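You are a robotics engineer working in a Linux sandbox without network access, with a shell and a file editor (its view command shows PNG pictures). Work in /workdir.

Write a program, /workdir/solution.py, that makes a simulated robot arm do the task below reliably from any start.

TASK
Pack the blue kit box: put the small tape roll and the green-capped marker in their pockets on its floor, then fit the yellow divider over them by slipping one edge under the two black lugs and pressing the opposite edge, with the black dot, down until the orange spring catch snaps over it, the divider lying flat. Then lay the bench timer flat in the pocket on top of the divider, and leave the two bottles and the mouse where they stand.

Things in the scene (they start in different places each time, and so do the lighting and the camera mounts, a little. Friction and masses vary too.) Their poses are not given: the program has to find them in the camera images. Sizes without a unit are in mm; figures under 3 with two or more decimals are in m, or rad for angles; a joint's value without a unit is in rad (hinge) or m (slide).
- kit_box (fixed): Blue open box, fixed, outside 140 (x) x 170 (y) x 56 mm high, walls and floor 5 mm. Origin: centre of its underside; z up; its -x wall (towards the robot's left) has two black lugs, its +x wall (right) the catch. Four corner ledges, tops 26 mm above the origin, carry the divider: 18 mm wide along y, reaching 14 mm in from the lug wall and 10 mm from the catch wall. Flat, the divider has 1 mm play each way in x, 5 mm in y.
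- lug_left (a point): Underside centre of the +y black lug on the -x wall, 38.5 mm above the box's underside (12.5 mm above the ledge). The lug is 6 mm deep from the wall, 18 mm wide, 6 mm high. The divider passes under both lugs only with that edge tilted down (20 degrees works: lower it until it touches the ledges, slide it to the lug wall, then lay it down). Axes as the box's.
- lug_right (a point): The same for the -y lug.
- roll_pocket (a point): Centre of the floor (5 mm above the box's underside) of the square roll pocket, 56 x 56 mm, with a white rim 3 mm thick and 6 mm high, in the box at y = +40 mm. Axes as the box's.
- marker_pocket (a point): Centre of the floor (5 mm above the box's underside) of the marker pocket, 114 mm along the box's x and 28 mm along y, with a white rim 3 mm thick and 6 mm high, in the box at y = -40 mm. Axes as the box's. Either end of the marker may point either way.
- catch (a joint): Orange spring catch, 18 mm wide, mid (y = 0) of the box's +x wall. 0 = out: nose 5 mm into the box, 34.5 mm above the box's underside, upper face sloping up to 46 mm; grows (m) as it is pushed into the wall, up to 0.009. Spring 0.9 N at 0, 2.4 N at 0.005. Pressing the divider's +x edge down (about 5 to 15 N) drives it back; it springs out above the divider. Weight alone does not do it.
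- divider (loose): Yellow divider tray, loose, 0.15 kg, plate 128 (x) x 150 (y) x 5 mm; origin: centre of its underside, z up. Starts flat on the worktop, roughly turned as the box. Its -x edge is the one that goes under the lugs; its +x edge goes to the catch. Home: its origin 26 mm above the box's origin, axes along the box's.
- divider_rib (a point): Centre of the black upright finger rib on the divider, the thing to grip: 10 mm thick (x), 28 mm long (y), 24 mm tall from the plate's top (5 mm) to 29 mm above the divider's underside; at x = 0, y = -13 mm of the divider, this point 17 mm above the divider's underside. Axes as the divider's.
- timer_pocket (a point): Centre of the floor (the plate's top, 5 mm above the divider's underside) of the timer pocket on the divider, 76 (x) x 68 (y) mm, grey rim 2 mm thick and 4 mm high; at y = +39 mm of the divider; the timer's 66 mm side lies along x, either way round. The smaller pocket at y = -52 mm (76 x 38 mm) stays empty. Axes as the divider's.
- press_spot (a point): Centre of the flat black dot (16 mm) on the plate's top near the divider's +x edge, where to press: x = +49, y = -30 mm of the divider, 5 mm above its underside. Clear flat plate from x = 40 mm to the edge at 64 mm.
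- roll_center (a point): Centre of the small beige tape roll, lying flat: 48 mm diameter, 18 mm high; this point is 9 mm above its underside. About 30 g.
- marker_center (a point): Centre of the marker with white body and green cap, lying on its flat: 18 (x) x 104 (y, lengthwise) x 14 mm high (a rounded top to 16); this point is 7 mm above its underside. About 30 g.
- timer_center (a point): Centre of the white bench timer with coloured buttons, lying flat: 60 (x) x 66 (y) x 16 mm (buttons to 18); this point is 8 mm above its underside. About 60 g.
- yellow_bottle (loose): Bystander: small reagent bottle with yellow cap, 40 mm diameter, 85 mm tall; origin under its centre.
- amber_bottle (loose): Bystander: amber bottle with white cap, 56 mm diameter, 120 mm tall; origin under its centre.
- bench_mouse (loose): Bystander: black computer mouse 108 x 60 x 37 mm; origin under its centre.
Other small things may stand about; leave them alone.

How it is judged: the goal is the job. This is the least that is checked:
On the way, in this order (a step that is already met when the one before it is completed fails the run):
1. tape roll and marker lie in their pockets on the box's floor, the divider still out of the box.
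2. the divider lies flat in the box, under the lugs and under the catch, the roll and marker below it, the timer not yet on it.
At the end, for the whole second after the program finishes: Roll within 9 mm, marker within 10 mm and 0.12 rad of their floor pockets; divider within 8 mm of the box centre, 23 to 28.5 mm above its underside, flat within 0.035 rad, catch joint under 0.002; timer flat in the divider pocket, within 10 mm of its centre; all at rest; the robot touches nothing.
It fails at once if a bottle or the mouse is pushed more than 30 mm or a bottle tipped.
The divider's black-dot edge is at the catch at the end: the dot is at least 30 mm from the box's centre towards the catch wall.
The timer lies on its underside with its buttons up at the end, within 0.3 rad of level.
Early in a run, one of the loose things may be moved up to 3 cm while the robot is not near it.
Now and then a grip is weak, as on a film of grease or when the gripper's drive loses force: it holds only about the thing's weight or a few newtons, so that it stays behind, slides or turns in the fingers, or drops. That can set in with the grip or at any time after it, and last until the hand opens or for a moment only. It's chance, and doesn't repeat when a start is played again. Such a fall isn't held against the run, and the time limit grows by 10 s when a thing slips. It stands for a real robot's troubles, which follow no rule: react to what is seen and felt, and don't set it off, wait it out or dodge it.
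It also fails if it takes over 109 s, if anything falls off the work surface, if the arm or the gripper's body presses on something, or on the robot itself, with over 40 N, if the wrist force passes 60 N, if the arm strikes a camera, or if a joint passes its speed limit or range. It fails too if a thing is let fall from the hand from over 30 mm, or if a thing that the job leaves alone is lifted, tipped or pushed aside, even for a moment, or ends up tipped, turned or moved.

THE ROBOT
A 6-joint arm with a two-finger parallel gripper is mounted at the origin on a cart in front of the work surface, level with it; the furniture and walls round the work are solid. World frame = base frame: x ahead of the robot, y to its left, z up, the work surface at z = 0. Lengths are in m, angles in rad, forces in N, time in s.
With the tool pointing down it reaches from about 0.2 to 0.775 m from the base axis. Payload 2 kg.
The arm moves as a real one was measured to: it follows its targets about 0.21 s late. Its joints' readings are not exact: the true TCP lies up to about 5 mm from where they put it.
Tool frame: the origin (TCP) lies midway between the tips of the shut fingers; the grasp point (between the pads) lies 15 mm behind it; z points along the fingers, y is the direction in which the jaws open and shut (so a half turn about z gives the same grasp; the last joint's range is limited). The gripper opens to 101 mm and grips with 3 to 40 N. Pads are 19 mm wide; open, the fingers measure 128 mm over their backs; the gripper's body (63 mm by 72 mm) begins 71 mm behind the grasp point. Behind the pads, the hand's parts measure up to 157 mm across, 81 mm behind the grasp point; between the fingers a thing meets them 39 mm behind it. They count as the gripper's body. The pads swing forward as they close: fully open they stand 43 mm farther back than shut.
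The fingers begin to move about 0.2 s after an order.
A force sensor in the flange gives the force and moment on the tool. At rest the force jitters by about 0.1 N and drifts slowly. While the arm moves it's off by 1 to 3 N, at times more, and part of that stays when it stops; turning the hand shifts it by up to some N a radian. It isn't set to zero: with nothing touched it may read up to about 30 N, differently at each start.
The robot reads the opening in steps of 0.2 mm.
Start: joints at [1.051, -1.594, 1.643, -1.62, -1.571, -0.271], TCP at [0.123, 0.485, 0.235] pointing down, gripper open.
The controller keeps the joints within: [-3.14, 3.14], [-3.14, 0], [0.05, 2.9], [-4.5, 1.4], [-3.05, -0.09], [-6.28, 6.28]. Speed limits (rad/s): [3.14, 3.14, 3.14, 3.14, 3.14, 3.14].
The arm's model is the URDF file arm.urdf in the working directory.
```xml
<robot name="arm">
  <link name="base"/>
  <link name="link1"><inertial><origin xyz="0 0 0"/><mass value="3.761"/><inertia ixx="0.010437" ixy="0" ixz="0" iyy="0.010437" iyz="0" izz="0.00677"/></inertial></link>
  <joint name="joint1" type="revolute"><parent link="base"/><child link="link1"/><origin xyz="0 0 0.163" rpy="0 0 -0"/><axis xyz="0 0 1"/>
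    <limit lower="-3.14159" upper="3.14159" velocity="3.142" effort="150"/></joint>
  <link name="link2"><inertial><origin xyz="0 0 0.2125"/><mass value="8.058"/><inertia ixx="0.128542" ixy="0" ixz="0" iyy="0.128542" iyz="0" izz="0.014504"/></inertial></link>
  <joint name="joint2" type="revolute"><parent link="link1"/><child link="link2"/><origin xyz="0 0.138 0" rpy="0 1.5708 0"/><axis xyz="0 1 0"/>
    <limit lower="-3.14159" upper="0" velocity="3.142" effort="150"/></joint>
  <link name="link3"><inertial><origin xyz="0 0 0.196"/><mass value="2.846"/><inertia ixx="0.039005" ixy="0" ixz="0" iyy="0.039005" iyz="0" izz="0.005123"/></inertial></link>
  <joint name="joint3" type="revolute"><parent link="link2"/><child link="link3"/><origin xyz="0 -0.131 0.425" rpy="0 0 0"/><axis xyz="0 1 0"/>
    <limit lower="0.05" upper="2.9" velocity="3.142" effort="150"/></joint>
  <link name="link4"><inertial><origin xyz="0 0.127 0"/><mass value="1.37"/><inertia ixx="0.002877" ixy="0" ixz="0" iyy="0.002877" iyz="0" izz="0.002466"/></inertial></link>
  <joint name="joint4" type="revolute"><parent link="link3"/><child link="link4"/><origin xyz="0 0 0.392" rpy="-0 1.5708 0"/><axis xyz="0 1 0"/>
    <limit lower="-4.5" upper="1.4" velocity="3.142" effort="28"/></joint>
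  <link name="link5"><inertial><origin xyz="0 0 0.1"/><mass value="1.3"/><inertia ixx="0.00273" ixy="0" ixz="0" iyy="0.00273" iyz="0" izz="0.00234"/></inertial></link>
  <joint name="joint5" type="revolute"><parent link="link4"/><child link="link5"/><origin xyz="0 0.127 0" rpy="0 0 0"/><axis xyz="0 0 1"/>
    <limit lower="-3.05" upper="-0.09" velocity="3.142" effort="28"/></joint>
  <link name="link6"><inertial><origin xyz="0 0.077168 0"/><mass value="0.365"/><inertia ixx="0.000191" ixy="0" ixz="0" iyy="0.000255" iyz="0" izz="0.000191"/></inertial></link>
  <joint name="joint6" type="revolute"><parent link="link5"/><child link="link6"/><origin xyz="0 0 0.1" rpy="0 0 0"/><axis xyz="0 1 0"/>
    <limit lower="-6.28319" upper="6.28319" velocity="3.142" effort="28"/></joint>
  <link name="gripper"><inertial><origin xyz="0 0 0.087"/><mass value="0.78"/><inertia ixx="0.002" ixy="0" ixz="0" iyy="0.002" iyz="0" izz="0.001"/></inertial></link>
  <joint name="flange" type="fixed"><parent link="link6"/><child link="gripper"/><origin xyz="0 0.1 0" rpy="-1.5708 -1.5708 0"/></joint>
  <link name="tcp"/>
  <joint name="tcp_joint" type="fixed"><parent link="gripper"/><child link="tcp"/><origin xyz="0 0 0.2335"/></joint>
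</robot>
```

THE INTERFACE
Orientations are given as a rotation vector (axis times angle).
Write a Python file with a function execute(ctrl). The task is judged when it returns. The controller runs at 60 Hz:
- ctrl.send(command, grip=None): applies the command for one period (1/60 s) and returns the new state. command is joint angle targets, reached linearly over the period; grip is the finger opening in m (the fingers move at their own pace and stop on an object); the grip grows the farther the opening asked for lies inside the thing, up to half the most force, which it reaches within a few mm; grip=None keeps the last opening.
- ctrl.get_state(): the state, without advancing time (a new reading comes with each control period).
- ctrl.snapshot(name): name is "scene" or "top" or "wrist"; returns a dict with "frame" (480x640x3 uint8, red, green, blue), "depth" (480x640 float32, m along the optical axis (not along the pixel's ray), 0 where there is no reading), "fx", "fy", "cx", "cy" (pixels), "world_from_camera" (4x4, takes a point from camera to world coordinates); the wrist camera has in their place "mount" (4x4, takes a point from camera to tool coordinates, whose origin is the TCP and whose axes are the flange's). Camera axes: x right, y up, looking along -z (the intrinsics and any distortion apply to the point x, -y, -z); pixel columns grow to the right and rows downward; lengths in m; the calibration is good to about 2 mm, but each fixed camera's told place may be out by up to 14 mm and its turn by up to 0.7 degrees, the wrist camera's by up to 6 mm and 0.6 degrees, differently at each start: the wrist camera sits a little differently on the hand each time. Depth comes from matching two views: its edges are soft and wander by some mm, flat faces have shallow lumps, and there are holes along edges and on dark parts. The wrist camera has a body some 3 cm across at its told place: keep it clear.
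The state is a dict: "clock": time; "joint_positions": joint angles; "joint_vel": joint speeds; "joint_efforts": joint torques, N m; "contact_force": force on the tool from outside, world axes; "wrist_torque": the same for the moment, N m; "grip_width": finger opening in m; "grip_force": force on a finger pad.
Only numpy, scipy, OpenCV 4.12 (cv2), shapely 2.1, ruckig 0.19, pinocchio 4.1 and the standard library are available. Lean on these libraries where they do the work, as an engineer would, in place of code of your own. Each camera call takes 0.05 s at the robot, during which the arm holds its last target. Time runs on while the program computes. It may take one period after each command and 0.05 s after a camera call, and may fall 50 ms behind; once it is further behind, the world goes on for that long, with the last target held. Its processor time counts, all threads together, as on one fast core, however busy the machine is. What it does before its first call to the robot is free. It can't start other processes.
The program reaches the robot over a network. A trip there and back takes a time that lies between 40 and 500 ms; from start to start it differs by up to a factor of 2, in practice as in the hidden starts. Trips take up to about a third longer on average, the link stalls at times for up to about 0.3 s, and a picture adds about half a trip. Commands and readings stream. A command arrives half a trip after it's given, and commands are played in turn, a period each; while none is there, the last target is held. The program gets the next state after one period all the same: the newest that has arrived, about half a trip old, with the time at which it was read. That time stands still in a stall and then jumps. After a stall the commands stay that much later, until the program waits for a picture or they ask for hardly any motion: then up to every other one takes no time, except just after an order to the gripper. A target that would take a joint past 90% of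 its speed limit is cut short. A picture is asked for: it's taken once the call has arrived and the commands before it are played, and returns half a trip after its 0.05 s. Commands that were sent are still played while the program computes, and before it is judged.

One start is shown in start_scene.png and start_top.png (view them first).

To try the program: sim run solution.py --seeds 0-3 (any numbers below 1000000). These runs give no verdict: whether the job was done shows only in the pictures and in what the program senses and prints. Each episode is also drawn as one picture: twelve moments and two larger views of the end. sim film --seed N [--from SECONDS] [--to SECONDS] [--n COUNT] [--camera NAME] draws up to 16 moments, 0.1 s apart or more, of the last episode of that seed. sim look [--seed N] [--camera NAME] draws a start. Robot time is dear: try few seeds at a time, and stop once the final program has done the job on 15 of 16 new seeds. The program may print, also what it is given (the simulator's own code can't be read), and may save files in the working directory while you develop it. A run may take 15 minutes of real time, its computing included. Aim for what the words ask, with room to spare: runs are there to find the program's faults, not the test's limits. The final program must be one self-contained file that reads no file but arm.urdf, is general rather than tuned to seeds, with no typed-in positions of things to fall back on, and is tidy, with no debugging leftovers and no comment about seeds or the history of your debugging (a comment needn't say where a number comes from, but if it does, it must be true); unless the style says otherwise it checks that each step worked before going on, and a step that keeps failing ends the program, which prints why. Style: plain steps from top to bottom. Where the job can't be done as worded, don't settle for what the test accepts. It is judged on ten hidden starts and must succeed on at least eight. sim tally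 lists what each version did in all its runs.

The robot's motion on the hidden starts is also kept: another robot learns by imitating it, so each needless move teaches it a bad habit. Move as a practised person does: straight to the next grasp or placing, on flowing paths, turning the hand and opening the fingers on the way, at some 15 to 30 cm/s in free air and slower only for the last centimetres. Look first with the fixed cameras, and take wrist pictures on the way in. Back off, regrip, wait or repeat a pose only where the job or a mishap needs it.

View /workdir/start_scene.png

View /workdir/start_top.png

```bash
cd /workdir; ls -la; sim --help; sim run --help; sim look --help; sim film --help; nproc; python3 -V
```

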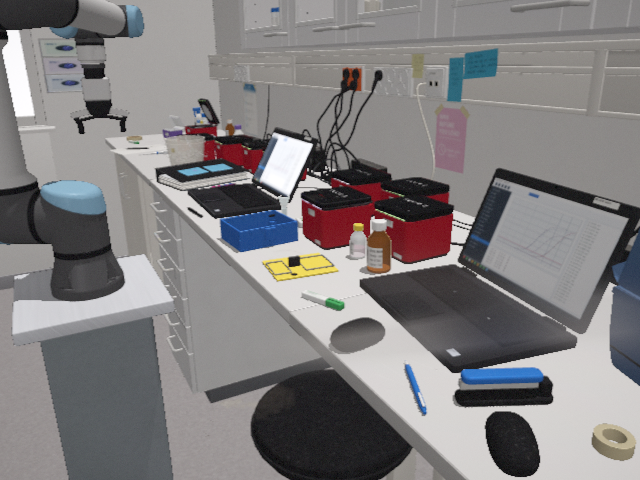

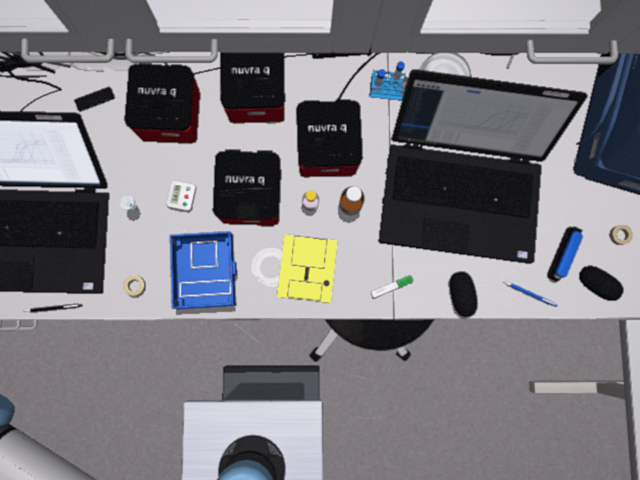

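```text
total 900
drwxr-xr-x  3 agent agent   4096 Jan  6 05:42 .
drwxr-xr-x 23 root  root    4096 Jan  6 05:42 ..
-rw-r--r--  1 agent agent   2854 Jan  1  1970 arm.urdf
drwxr-xr-x  2 agent agent   4096 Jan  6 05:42 pics
-rw-r--r--  1 agent agent 465207 Jan  1  1970 start_scene.png
-rw-r--r--  1 agent agent 436292 Jan  1  1970 start_top.png
usage: sim [-h] {run,look,film,tally} ...

positional arguments:
  {run,look,film,tally}

options:
  -h, --help            show this help message and exit
usage: sim run [-h] [--seeds SEEDS] [--film] program

positional arguments:
  program

options:
  -h, --help     show this help message and exit
  --seeds SEEDS
  --film
usage: sim look [-h] [--seed SEED] [--camera CAMERA]

options:
  -h, --help       show this help message and exit
  --seed SEED
  --camera CAMERA
usage: sim film [-h] [--seed SEED] [--from START] [--to STOP] [--n N]
                [--camera CAMERA]

options:
  -h, --help       show this help message and exit
  --seed SEED
  --from START
  --to STOP
  --n N
  --camera CAMERA
4
Python 3.13.15
```

```bash
cd /workdir; mkdir -p data dev; cat > dev/cap.py <<'E'
import numpy as np, pickle, time, os
def execute(ctrl):
    s=ctrl.get_state(); print(s)
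    d={}
    for n in ("top","scene","wrist"):
        d[n]=ctrl.snapshot(n); print(n, ctrl.get_state()['clock'])
    d['state']=s
    k=len([f for f in os.listdir('/workdir/data') if f.startswith('cap')])
    pickle.dump(d,open('/workdir/data/cap_%d_%d.pkl'%(k,os.getpid()),'wb'))
    for n in ("top","scene","wrist"):
        print({a:b for a,b in d[n].items() if a not in('frame','depth')})
E
sim run dev/cap.py --seeds 0; ls data pics; for s in 1 2 3; do sim look --seed $s --camera top; done
```

```text
seed 0: ran (1.94 s)
  peaks (forces smoothed over 0.04 s; joint_speed as a share of its limit): {'wrist_N': 0.02, 'joint_speed': 0.0}
  printed:
    {'clock': 0.0, 'joint_positions': array([ 1.050696, -1.5939  ,  1.643412, -1.6203  , -1.5708  , -0.271308]), 'joint_vel': array([ 0.0014567 , -0.00082915, -0.00316802, -0.00110492, -0.00252767,
           -0.0001029 ]), 'joint_efforts': array([ 1.06709393e-02, -2.14681468e+01, -2.24950613e+01, -2.40080287e+00,
           -5.45604342e-03,  4.90923237e-03]), 'contact_force': array([  8.90280702,  17.26652565, -28.93133816]), 'wrist_torque': array([ 0.4547684 , -0.54753091, -0.18586667]), 'grip_force': 0.0, 'grip_width': 0.10080000000000001}
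    top 0.1583
    scene 0.3917
    wrist 0.5833
    {'fx': 576.6289163871161, 'fy': 576.6289163871161, 'cx': 309.3109328890823, 'cy': 240.62288642964117, 'world_from_camera': array([[-3.03583263e-03,  9.92981940e-01, -1.18227114e-01,
             3.62944650e-01],
           [-9.99994598e-01, -2.86555339e-03,  1.61023521e-03,
            -9.60901586e-02],
           [ 1.26014837e-03,  1.18231363e-01,  9.92985275e-01,
             1.36394627e+00],
           [ 0.00000000e+00,  0.00000000e+00,  0.00000000e+00,
             1.00000000e+00]])}
    {'fx': 534.9178004520381, 'fy': 534.9178004520381, 'cx': 317.9398781631382, 'cy': 242.6862823530653, 'world_from_camera': array([[ 0.89192955,  0.16530738, -0.42087426, -0.04434184],
           [-0.45075912,  0.25146941, -0.85649247, -1.22415095],
           [-0.03574752,  0.95364386,  0.29880681,  0.44660932],
           [ 0.        ,  0.        ,  0.        ,  1.        ]])}
    {'fx': 476.5724399187947, 'fy': 476.5724399187947, 'cx': 317.3770642306819, 'cy': 238.18447441905215, 'mount': array([[-6.32868038e-04,  9.23288657e-01,  3.84106308e-01,
             8.67257778e-02],
           [ 9.99999793e-01,  5.40214237e-04,  3.49107075e-04,
            -8.58548510e-04],
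           [ 1.14826906e-04,  3.84106450e-01, -9.23288808e-01,
            -1.73863403e-01],
           [ 0.00000000e+00,  0.00000000e+00,  0.00000000e+00,
             1.00000000e+00]])}
1 run
data:
cap_0_925.pkl

pics:
picture: /workdir/pics/look_1.png
picture: /workdir/pics/look_2.png
picture: /workdir/pics/look_3.png
```

View /workdir/pics/look_1.png

View /workdir/pics/look_2.png

View /workdir/pics/look_3.png

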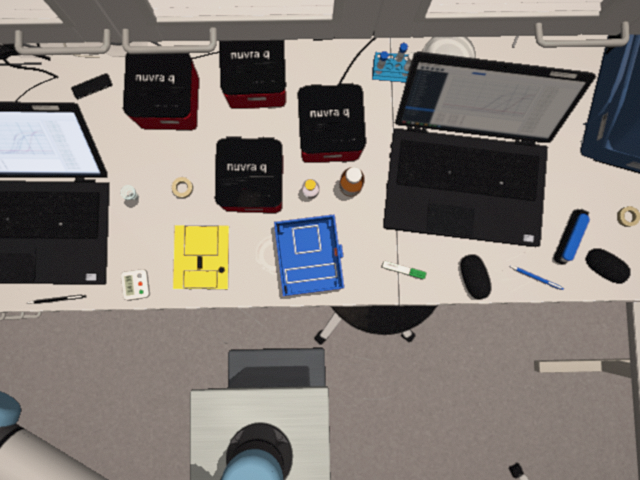

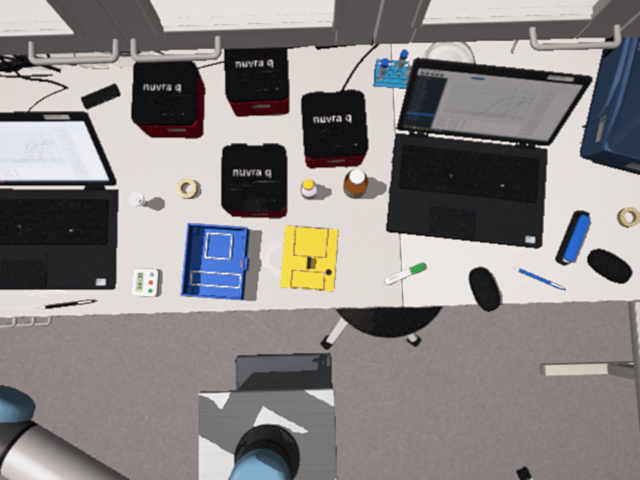

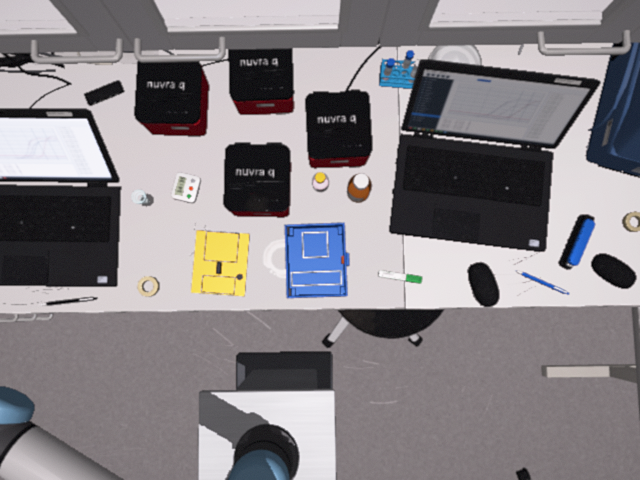

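```bash
cd /workdir; cat > dev/cap.py <<'E'
import numpy as np, pickle, time, os
def execute(ctrl):
    s=ctrl.get_state()
    d={}
    for n in ("top","scene"):
        d[n]=ctrl.snapshot(n)
    d['state']=s
    f='/workdir/data/cap_%d.pkl'%(int(abs(s['contact_force'][0])*1e4))
    pickle.dump(d,open(f,'wb')); print(f, ctrl.get_state()['clock'])
E
sim run dev/cap.py --seeds 1-11 | grep -E "seed|data"; ls data pics
```

```text
seed 1: ran (1.72 s)
    /workdir/data/cap_26141.pkl 0.3667
seed 2: ran (1.87 s)
    /workdir/data/cap_6642.pkl 0.5
seed 3: ran (1.74 s)
    /workdir/data/cap_81162.pkl 0.3917
seed 4: ran (1.97 s)
    /workdir/data/cap_201346.pkl 0.5667
seed 5: ran (1.72 s)
    /workdir/data/cap_40157.pkl 0.3667
seed 6: ran (1.71 s)
    /workdir/data/cap_90772.pkl 0.3583
seed 7: ran (1.81 s)
    /workdir/data/cap_48089.pkl 0.4333
seed 8: ran (2.02 s)
    /workdir/data/cap_3182.pkl 0.6083
seed 9: ran (1.75 s)
    /workdir/data/cap_89946.pkl 0.3917
seed 10: ran (1.91 s)
    /workdir/data/cap_57255.pkl 0.525
seed 11: ran (1.82 s)
    /workdir/data/cap_134551.pkl 0.45
data:
cap_0_925.pkl
cap_134551.pkl
cap_201346.pkl
cap_26141.pkl
cap_3182.pkl
cap_40157.pkl
cap_48089.pkl
cap_57255.pkl
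cap_6642.pkl
cap_81162.pkl
cap_89946.pkl
cap_90772.pkl

pics:
look_1.png
look_2.png
look_3.png
```

```bash
cd /workdir/data; i=0; for f in 0_925 26141 6642 81162 201346 40157 90772 48089 3182 89946 57255 134551; do mv cap_$f.pkl top$i.pkl; i=$((i+1)); done; cd ..
cat > dev/v1.py <<'E'
import numpy as np, pickle, cv2
def cloud(s):
    d=s['depth'];v,u=np.mgrid[:480,:640]
    P=np.stack([(u-s['cx'])/s['fx']*d,-(v-s['cy'])/s['fy']*d,-d],-1)
    T=s['world_from_camera'];return P@T[:3,:3].T+T[:3,3]
ims=[];hs=[]
for i in range(12):
    s=pickle.load(open(f'data/top{i}.pkl','rb'))['top']
    ims.append(cv2.resize(s['frame'][130:330,90:510,::-1],None,fx=1.5,fy=1.5,interpolation=cv2.INTER_CUBIC))
    W=cloud(s); z=W[...,2]
    h=cv2.applyColorMap(np.clip((z+.02)/.16*255,0,255).astype('u1'),cv2.COLORMAP_TURBO);h[s['depth']==0]=0
    hs.append(cv2.resize(h[130:330,90:510],None,fx=1.5,fy=1.5,interpolation=0))
    if i==0:
        for p in [(247,185),(330,130),(160,95),(128,203),(180,196),(134,286),(205,270),(305,270),(392,287),(351,193),(310,195),(463,295),(50,240),(50,140),(100,125),(450,200),(480,100),(250,315),(620,235),(300,30),(400,300),(150,250)]: print(p,W[p[1],p[0]].round(3))
cv2.imwrite('pics/a.png',np.vstack([np.hstack(ims[k:k+3]) for k in range(0,12,3)]))
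cv2.imwrite('pics/b.png',np.vstack([np.hstack(hs[k:k+3]) for k in range(0,6,3)]))
E
python3 dev/v1.py
```

View /workdir/pics/a.png

View /workdir/pics/b.png

```text
(247, 185) [0.632 0.037 0.133]
(330, 130) [ 0.755 -0.144  0.13 ]
(160, 95) [0.838 0.233 0.127]
(128, 203) [ 0.618  0.337 -0.003]
(180, 196) [0.63  0.208 0.02 ]
(134, 286) [0.419 0.315 0.002]
(205, 270) [0.456 0.148 0.005]
(305, 270) [ 0.455 -0.088  0.008]
(392, 287) [ 0.414 -0.293  0.004]
(351, 193) [ 0.626 -0.194  0.069]
(310, 195) [ 0.633 -0.1    0.016]
(463, 295) [ 0.395 -0.46   0.001]
(50, 240) [0.526 0.509 0.023]
(50, 140) [0.729 0.463 0.149]
(100, 125) [ 0.363 -0.096  1.364]
(450, 200) [ 0.618 -0.431  0.024]
(480, 100) [ 0.808 -0.465  0.172]
(250, 315) [ 0.35   0.044 -0.022]
(620, 235) [ 0.537 -0.84   0.   ]
(300, 30) [ 0.764 -0.085  0.573]
(400, 300) [ 0.384 -0.311  0.002]
(150, 250) [0.504 0.28  0.002]
```

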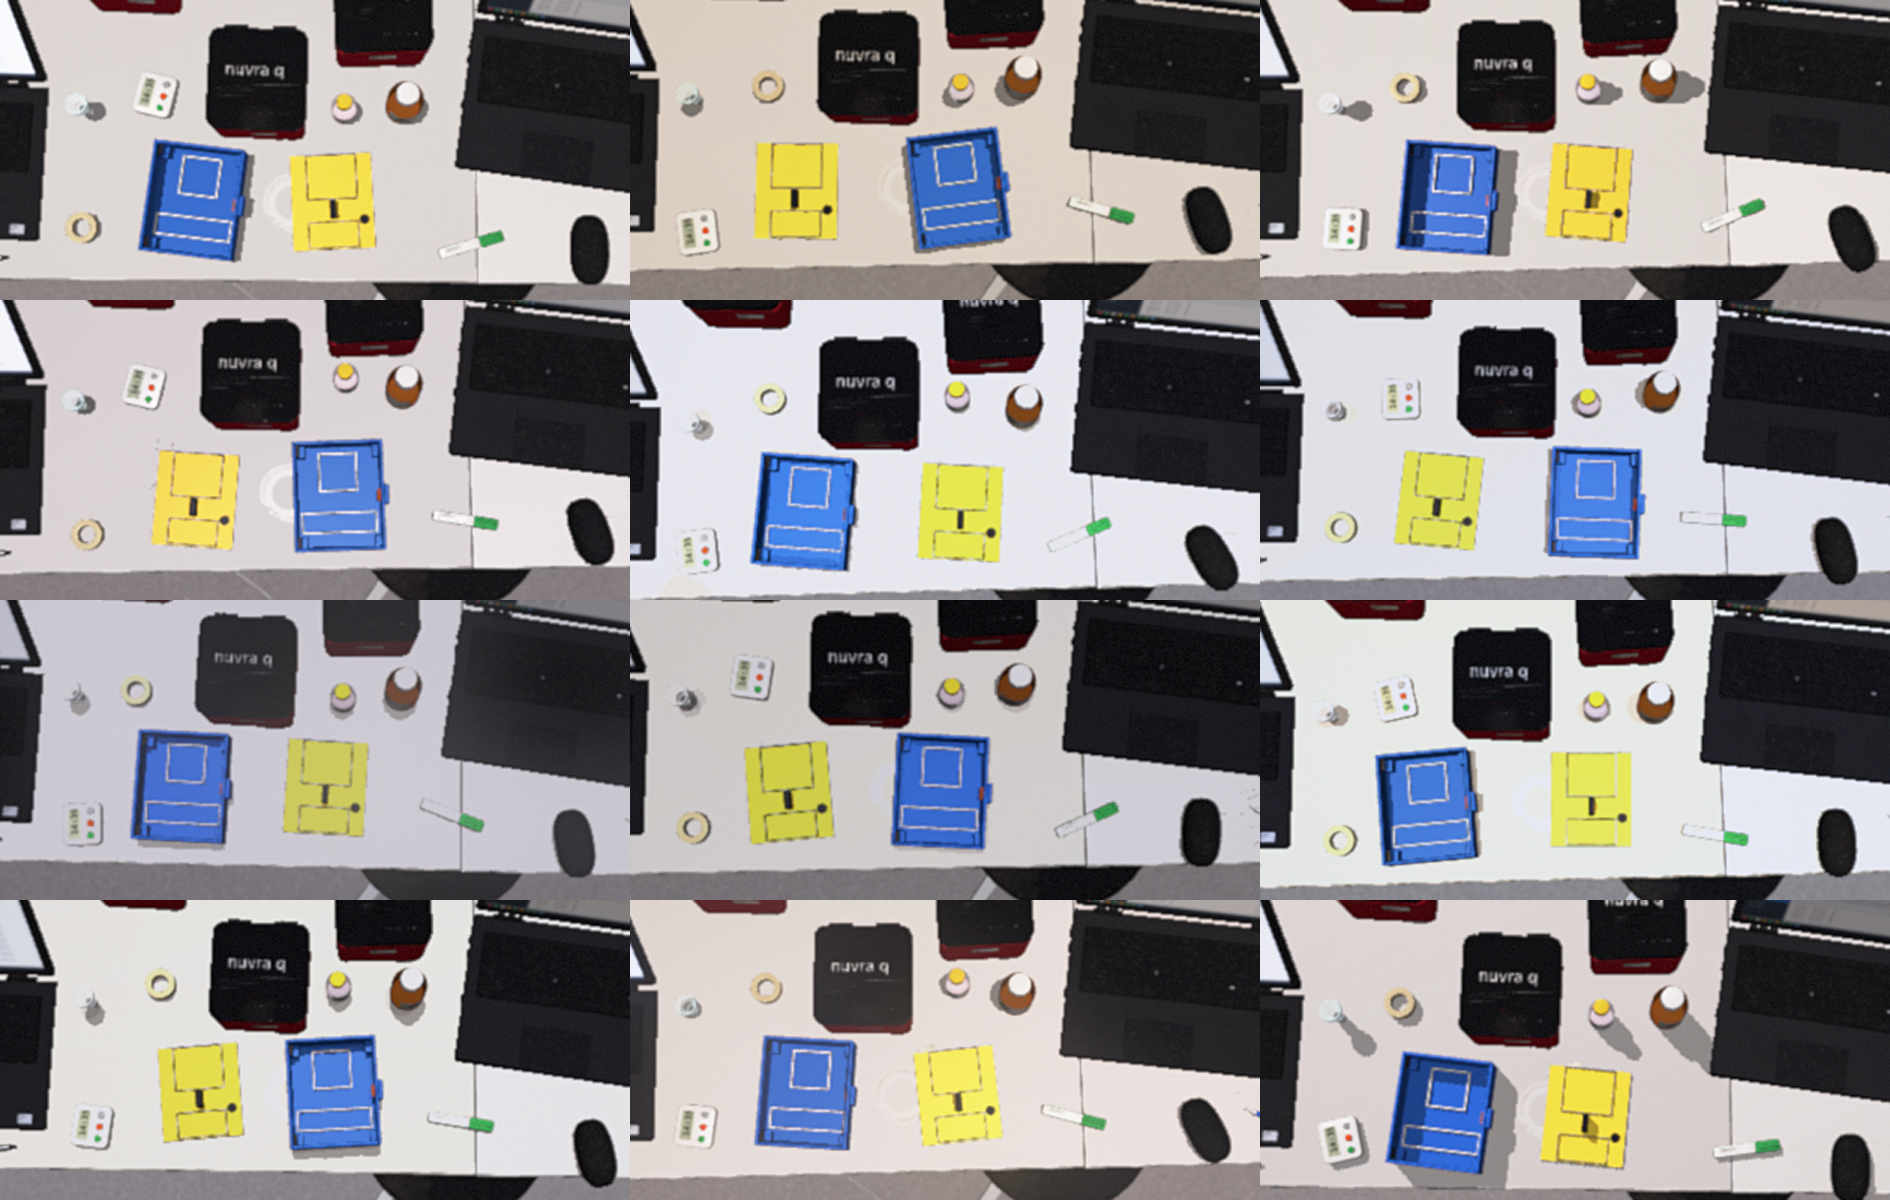

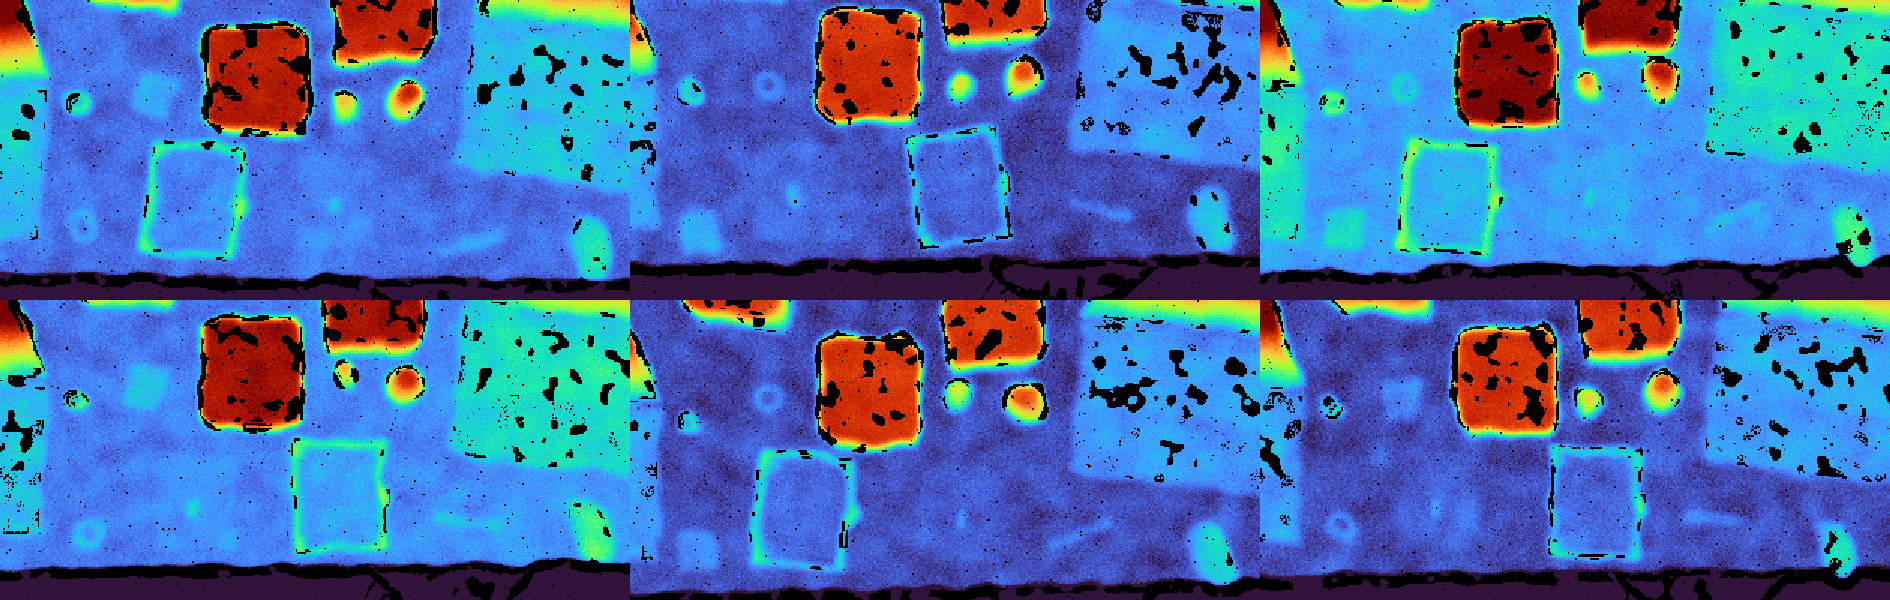

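```bash
cd /workdir; cat > dev/base.py <<'E'
import numpy as np, pickle, cv2, pinocchio as pin
from scipy.spatial.transform import Rotation as Rot
M=pin.buildModelFromUrdf('/workdir/arm.urdf');D=M.createData();F=M.getFrameId('tcp')
def fk(q):
    pin.framesForwardKinematics(M,D,np.asarray(q,float));return D.oMf[F].homogeneous.copy()
def ik(T,q):
    q=q.copy()
    for _ in range(20):
        e=pin.log6(pin.SE3(np.linalg.inv(fk(q))@T)).vector
        if abs(e).max()<1e-6:break
        q+=np.linalg.solve(pin.computeFrameJacobian(M,D,q,F),e)
    return q
def pose(p,yaw):
    T=np.eye(4);T[:3,:3]=Rot.from_euler('z',yaw).as_matrix()@np.diag([1,-1,-1.]);T[:3,3]=p;return T
E
python3 - <<'E'
import sys;sys.path.insert(0,'dev')
from base import *
print(fk([1.051,-1.594,1.643,-1.62,-1.571,-0.271]).round(3))
for i in range(12):
    s=pickle.load(open(f'data/top{i}.pkl','rb'));print(s['state']['joint_positions'].round(3), s['top']['fx'], s['top']['cx'], s['top']['world_from_camera'][:3,3].round(3))
s=pickle.load(open(f'data/top0.pkl','rb'))['wrist']
cv2.imwrite('pics/a.png',np.hstack([s['frame'][...,::-1],cv2.applyColorMap(np.clip(s['depth']/.5*255,0,255).astype('u1'),cv2.COLORMAP_TURBO)]))
E
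```

View /workdir/pics/a.png

```text
[[ 0.246  0.969  0.     0.123]
 [ 0.969 -0.246  0.     0.485]
 [ 0.     0.    -1.     0.235]
 [ 0.     0.     0.     1.   ]]
[ 1.051 -1.594  1.643 -1.62  -1.571 -0.271] 576.6289163871161 309.3109328890823 [ 0.363 -0.096  1.364]
[ 1.051 -1.594  1.643 -1.62  -1.571 -0.271] 576.6289163871161 309.3109328890823 [ 0.353 -0.104  1.353]
[ 1.051 -1.594  1.643 -1.62  -1.571 -0.271] 576.6289163871161 309.3109328890823 [ 0.346 -0.115  1.391]
[ 1.051 -1.594  1.643 -1.62  -1.571 -0.271] 576.6289163871161 309.3109328890823 [ 0.36  -0.115  1.384]
[ 1.051 -1.594  1.643 -1.62  -1.571 -0.271] 576.6289163871161 309.3109328890823 [ 0.357 -0.107  1.346]
[ 1.051 -1.594  1.643 -1.62  -1.571 -0.271] 576.6289163871161 309.3109328890823 [ 0.334 -0.108  1.379]
[ 1.051 -1.594  1.643 -1.62  -1.571 -0.271] 576.6289163871161 309.3109328890823 [ 0.338 -0.125  1.385]
[ 1.051 -1.594  1.643 -1.62  -1.571 -0.271] 576.6289163871161 309.3109328890823 [ 0.352 -0.099  1.352]
[ 1.051 -1.594  1.643 -1.62  -1.571 -0.271] 576.6289163871161 309.3109328890823 [ 0.332 -0.105  1.378]
[ 1.051 -1.594  1.643 -1.62  -1.571 -0.271] 576.6289163871161 309.3109328890823 [ 0.336 -0.108  1.381]
[ 1.051 -1.594  1.643 -1.62  -1.571 -0.271] 576.6289163871161 309.3109328890823 [ 0.347 -0.116  1.385]
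[ 1.051 -1.594  1.643 -1.62  -1.571 -0.271] 576.6289163871161 309.3109328890823 [ 0.33  -0.11   1.354]
```

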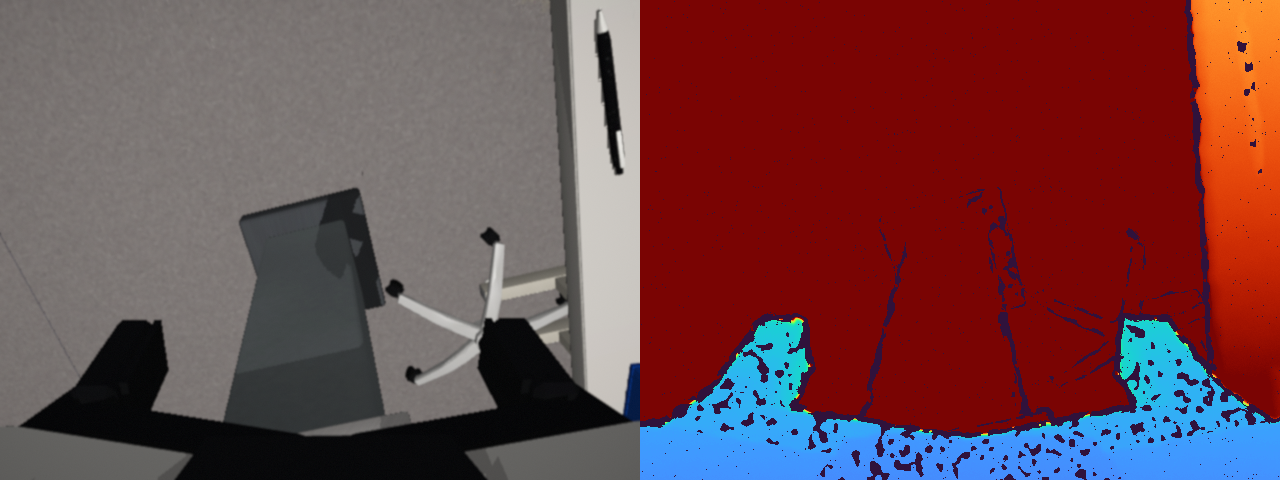

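```bash
cd /workdir; cat > dev/exp1.py <<'E'
import numpy as np, pickle, cv2, pinocchio as pin, time
from scipy.spatial.transform import Rotation as Rot, Slerp
E
sed -n '3,100p' dev/base.py | sed 's#/workdir/arm.urdf#arm.urdf#' >> dev/exp1.py
cat >> dev/exp1.py <<'E'
def execute(ctrl):
    s=ctrl.get_state(); q=s['joint_positions'].copy(); log=[]; pics=[]
    def send(qq,g=None):
        st=ctrl.send(qq,g); log.append((qq.copy(),g,st)); return st
    def move(T,g=None,v=.25):
        nonlocal q
        A=fk(q); sl=Slerp([0,1],Rot.from_matrix([A[:3,:3],T[:3,:3]]))
        n=int(60*max(.6,1.5*np.linalg.norm(T[:3,3]-A[:3,3])/v, Rot.from_matrix(A[:3,:3].T@T[:3,:3]).magnitude()))
        for k in range(1,n+1):
            u=k/n;u=u*u*(3-2*u);B=np.eye(4);B[:3,:3]=sl(u).as_matrix();B[:3,3]=A[:3,3]*(1-u)+T[:3,3]*u
            q=ik(B,q);send(q,g)
    def wait(t,g=None):
        for _ in range(int(t*60)):send(q,g)
    def snap(n):
        a=ctrl.get_state();p=ctrl.snapshot('wrist');pics.append((n,p,ctrl.get_state(),a,len(log)))
    snap('start')
    move(pose([.63,.208,.17],np.pi/2),.09);move(pose([.63,.208,.10],np.pi/2));wait(.5);snap('timer');move(pose([.63,.208,.17],np.pi/2))
    move(pose([.419,.315,.10],0.5),.075);wait(.5);snap('roll')
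    move(pose([.456,.148,.11],0),.048);snap('boxmoving');wait(.5);snap('box')
    move(pose([.456,.148,.11],np.pi/2),.018);wait(.5);snap('box90')
    move(pose([.455,-.088,.09],0),.035);wait(.5);snap('div')
    move(pose([.414,-.293,.09],np.pi/2),.045);wait(.5);snap('marker')
    move(pose([.49,-.26,.10],0),0.1)
    for g in (.1,.085,.066,.048,.03,.018,.01,0): wait(.9,g);snap('g%.3f'%g)
    move(pose([.49,-.26,.012],0));wait(.5)
    f0=np.mean([l[2]['contact_force'] for l in log[-10:]],0);z=.012
    while z>-.008:
        z-=.004/60;q=ik(pose([.49,-.26,z],0),q);st=send(q)
        if st['contact_force'][2]-f0[2]>4:break
    wait(1);snap('touch');move(pose([.49,-.26,.05],0));wait(.3)
    pickle.dump((log,pics),open('/workdir/data/exp1.pkl','wb'))
E
sim run dev/exp1.py --seeds 0
python3 - <<'E'
import pickle,cv2,numpy as np
log,pics=pickle.load(open('data/exp1.pkl','rb'))
ims=[p[1]['frame'][...,::-1] for p in pics]
print([p[0] for p in pics])
cv2.imwrite('pics/a.png',np.vstack([np.hstack([ims[i] for i in r]) for r in ([1,2,4],[5,6,7],[8,11,15])]))
E
```

View /workdir/pics/a.png

```text
seed 0: ran (34.66 s, 0.09 s of it while the program computed)
  peaks (forces smoothed over 0.04 s; joint_speed as a share of its limit): {'wrist_N': 48.33, 'joint_speed': 0.58}
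seed 0 drawn, picture: /workdir/pics/film_13_0.png
1 run
['start', 'timer', 'roll', 'boxmoving', 'box', 'box90', 'div', 'marker', 'g0.100', 'g0.085', 'g0.066', 'g0.048', 'g0.030', 'g0.018', 'g0.010', 'g0.000', 'touch']
```

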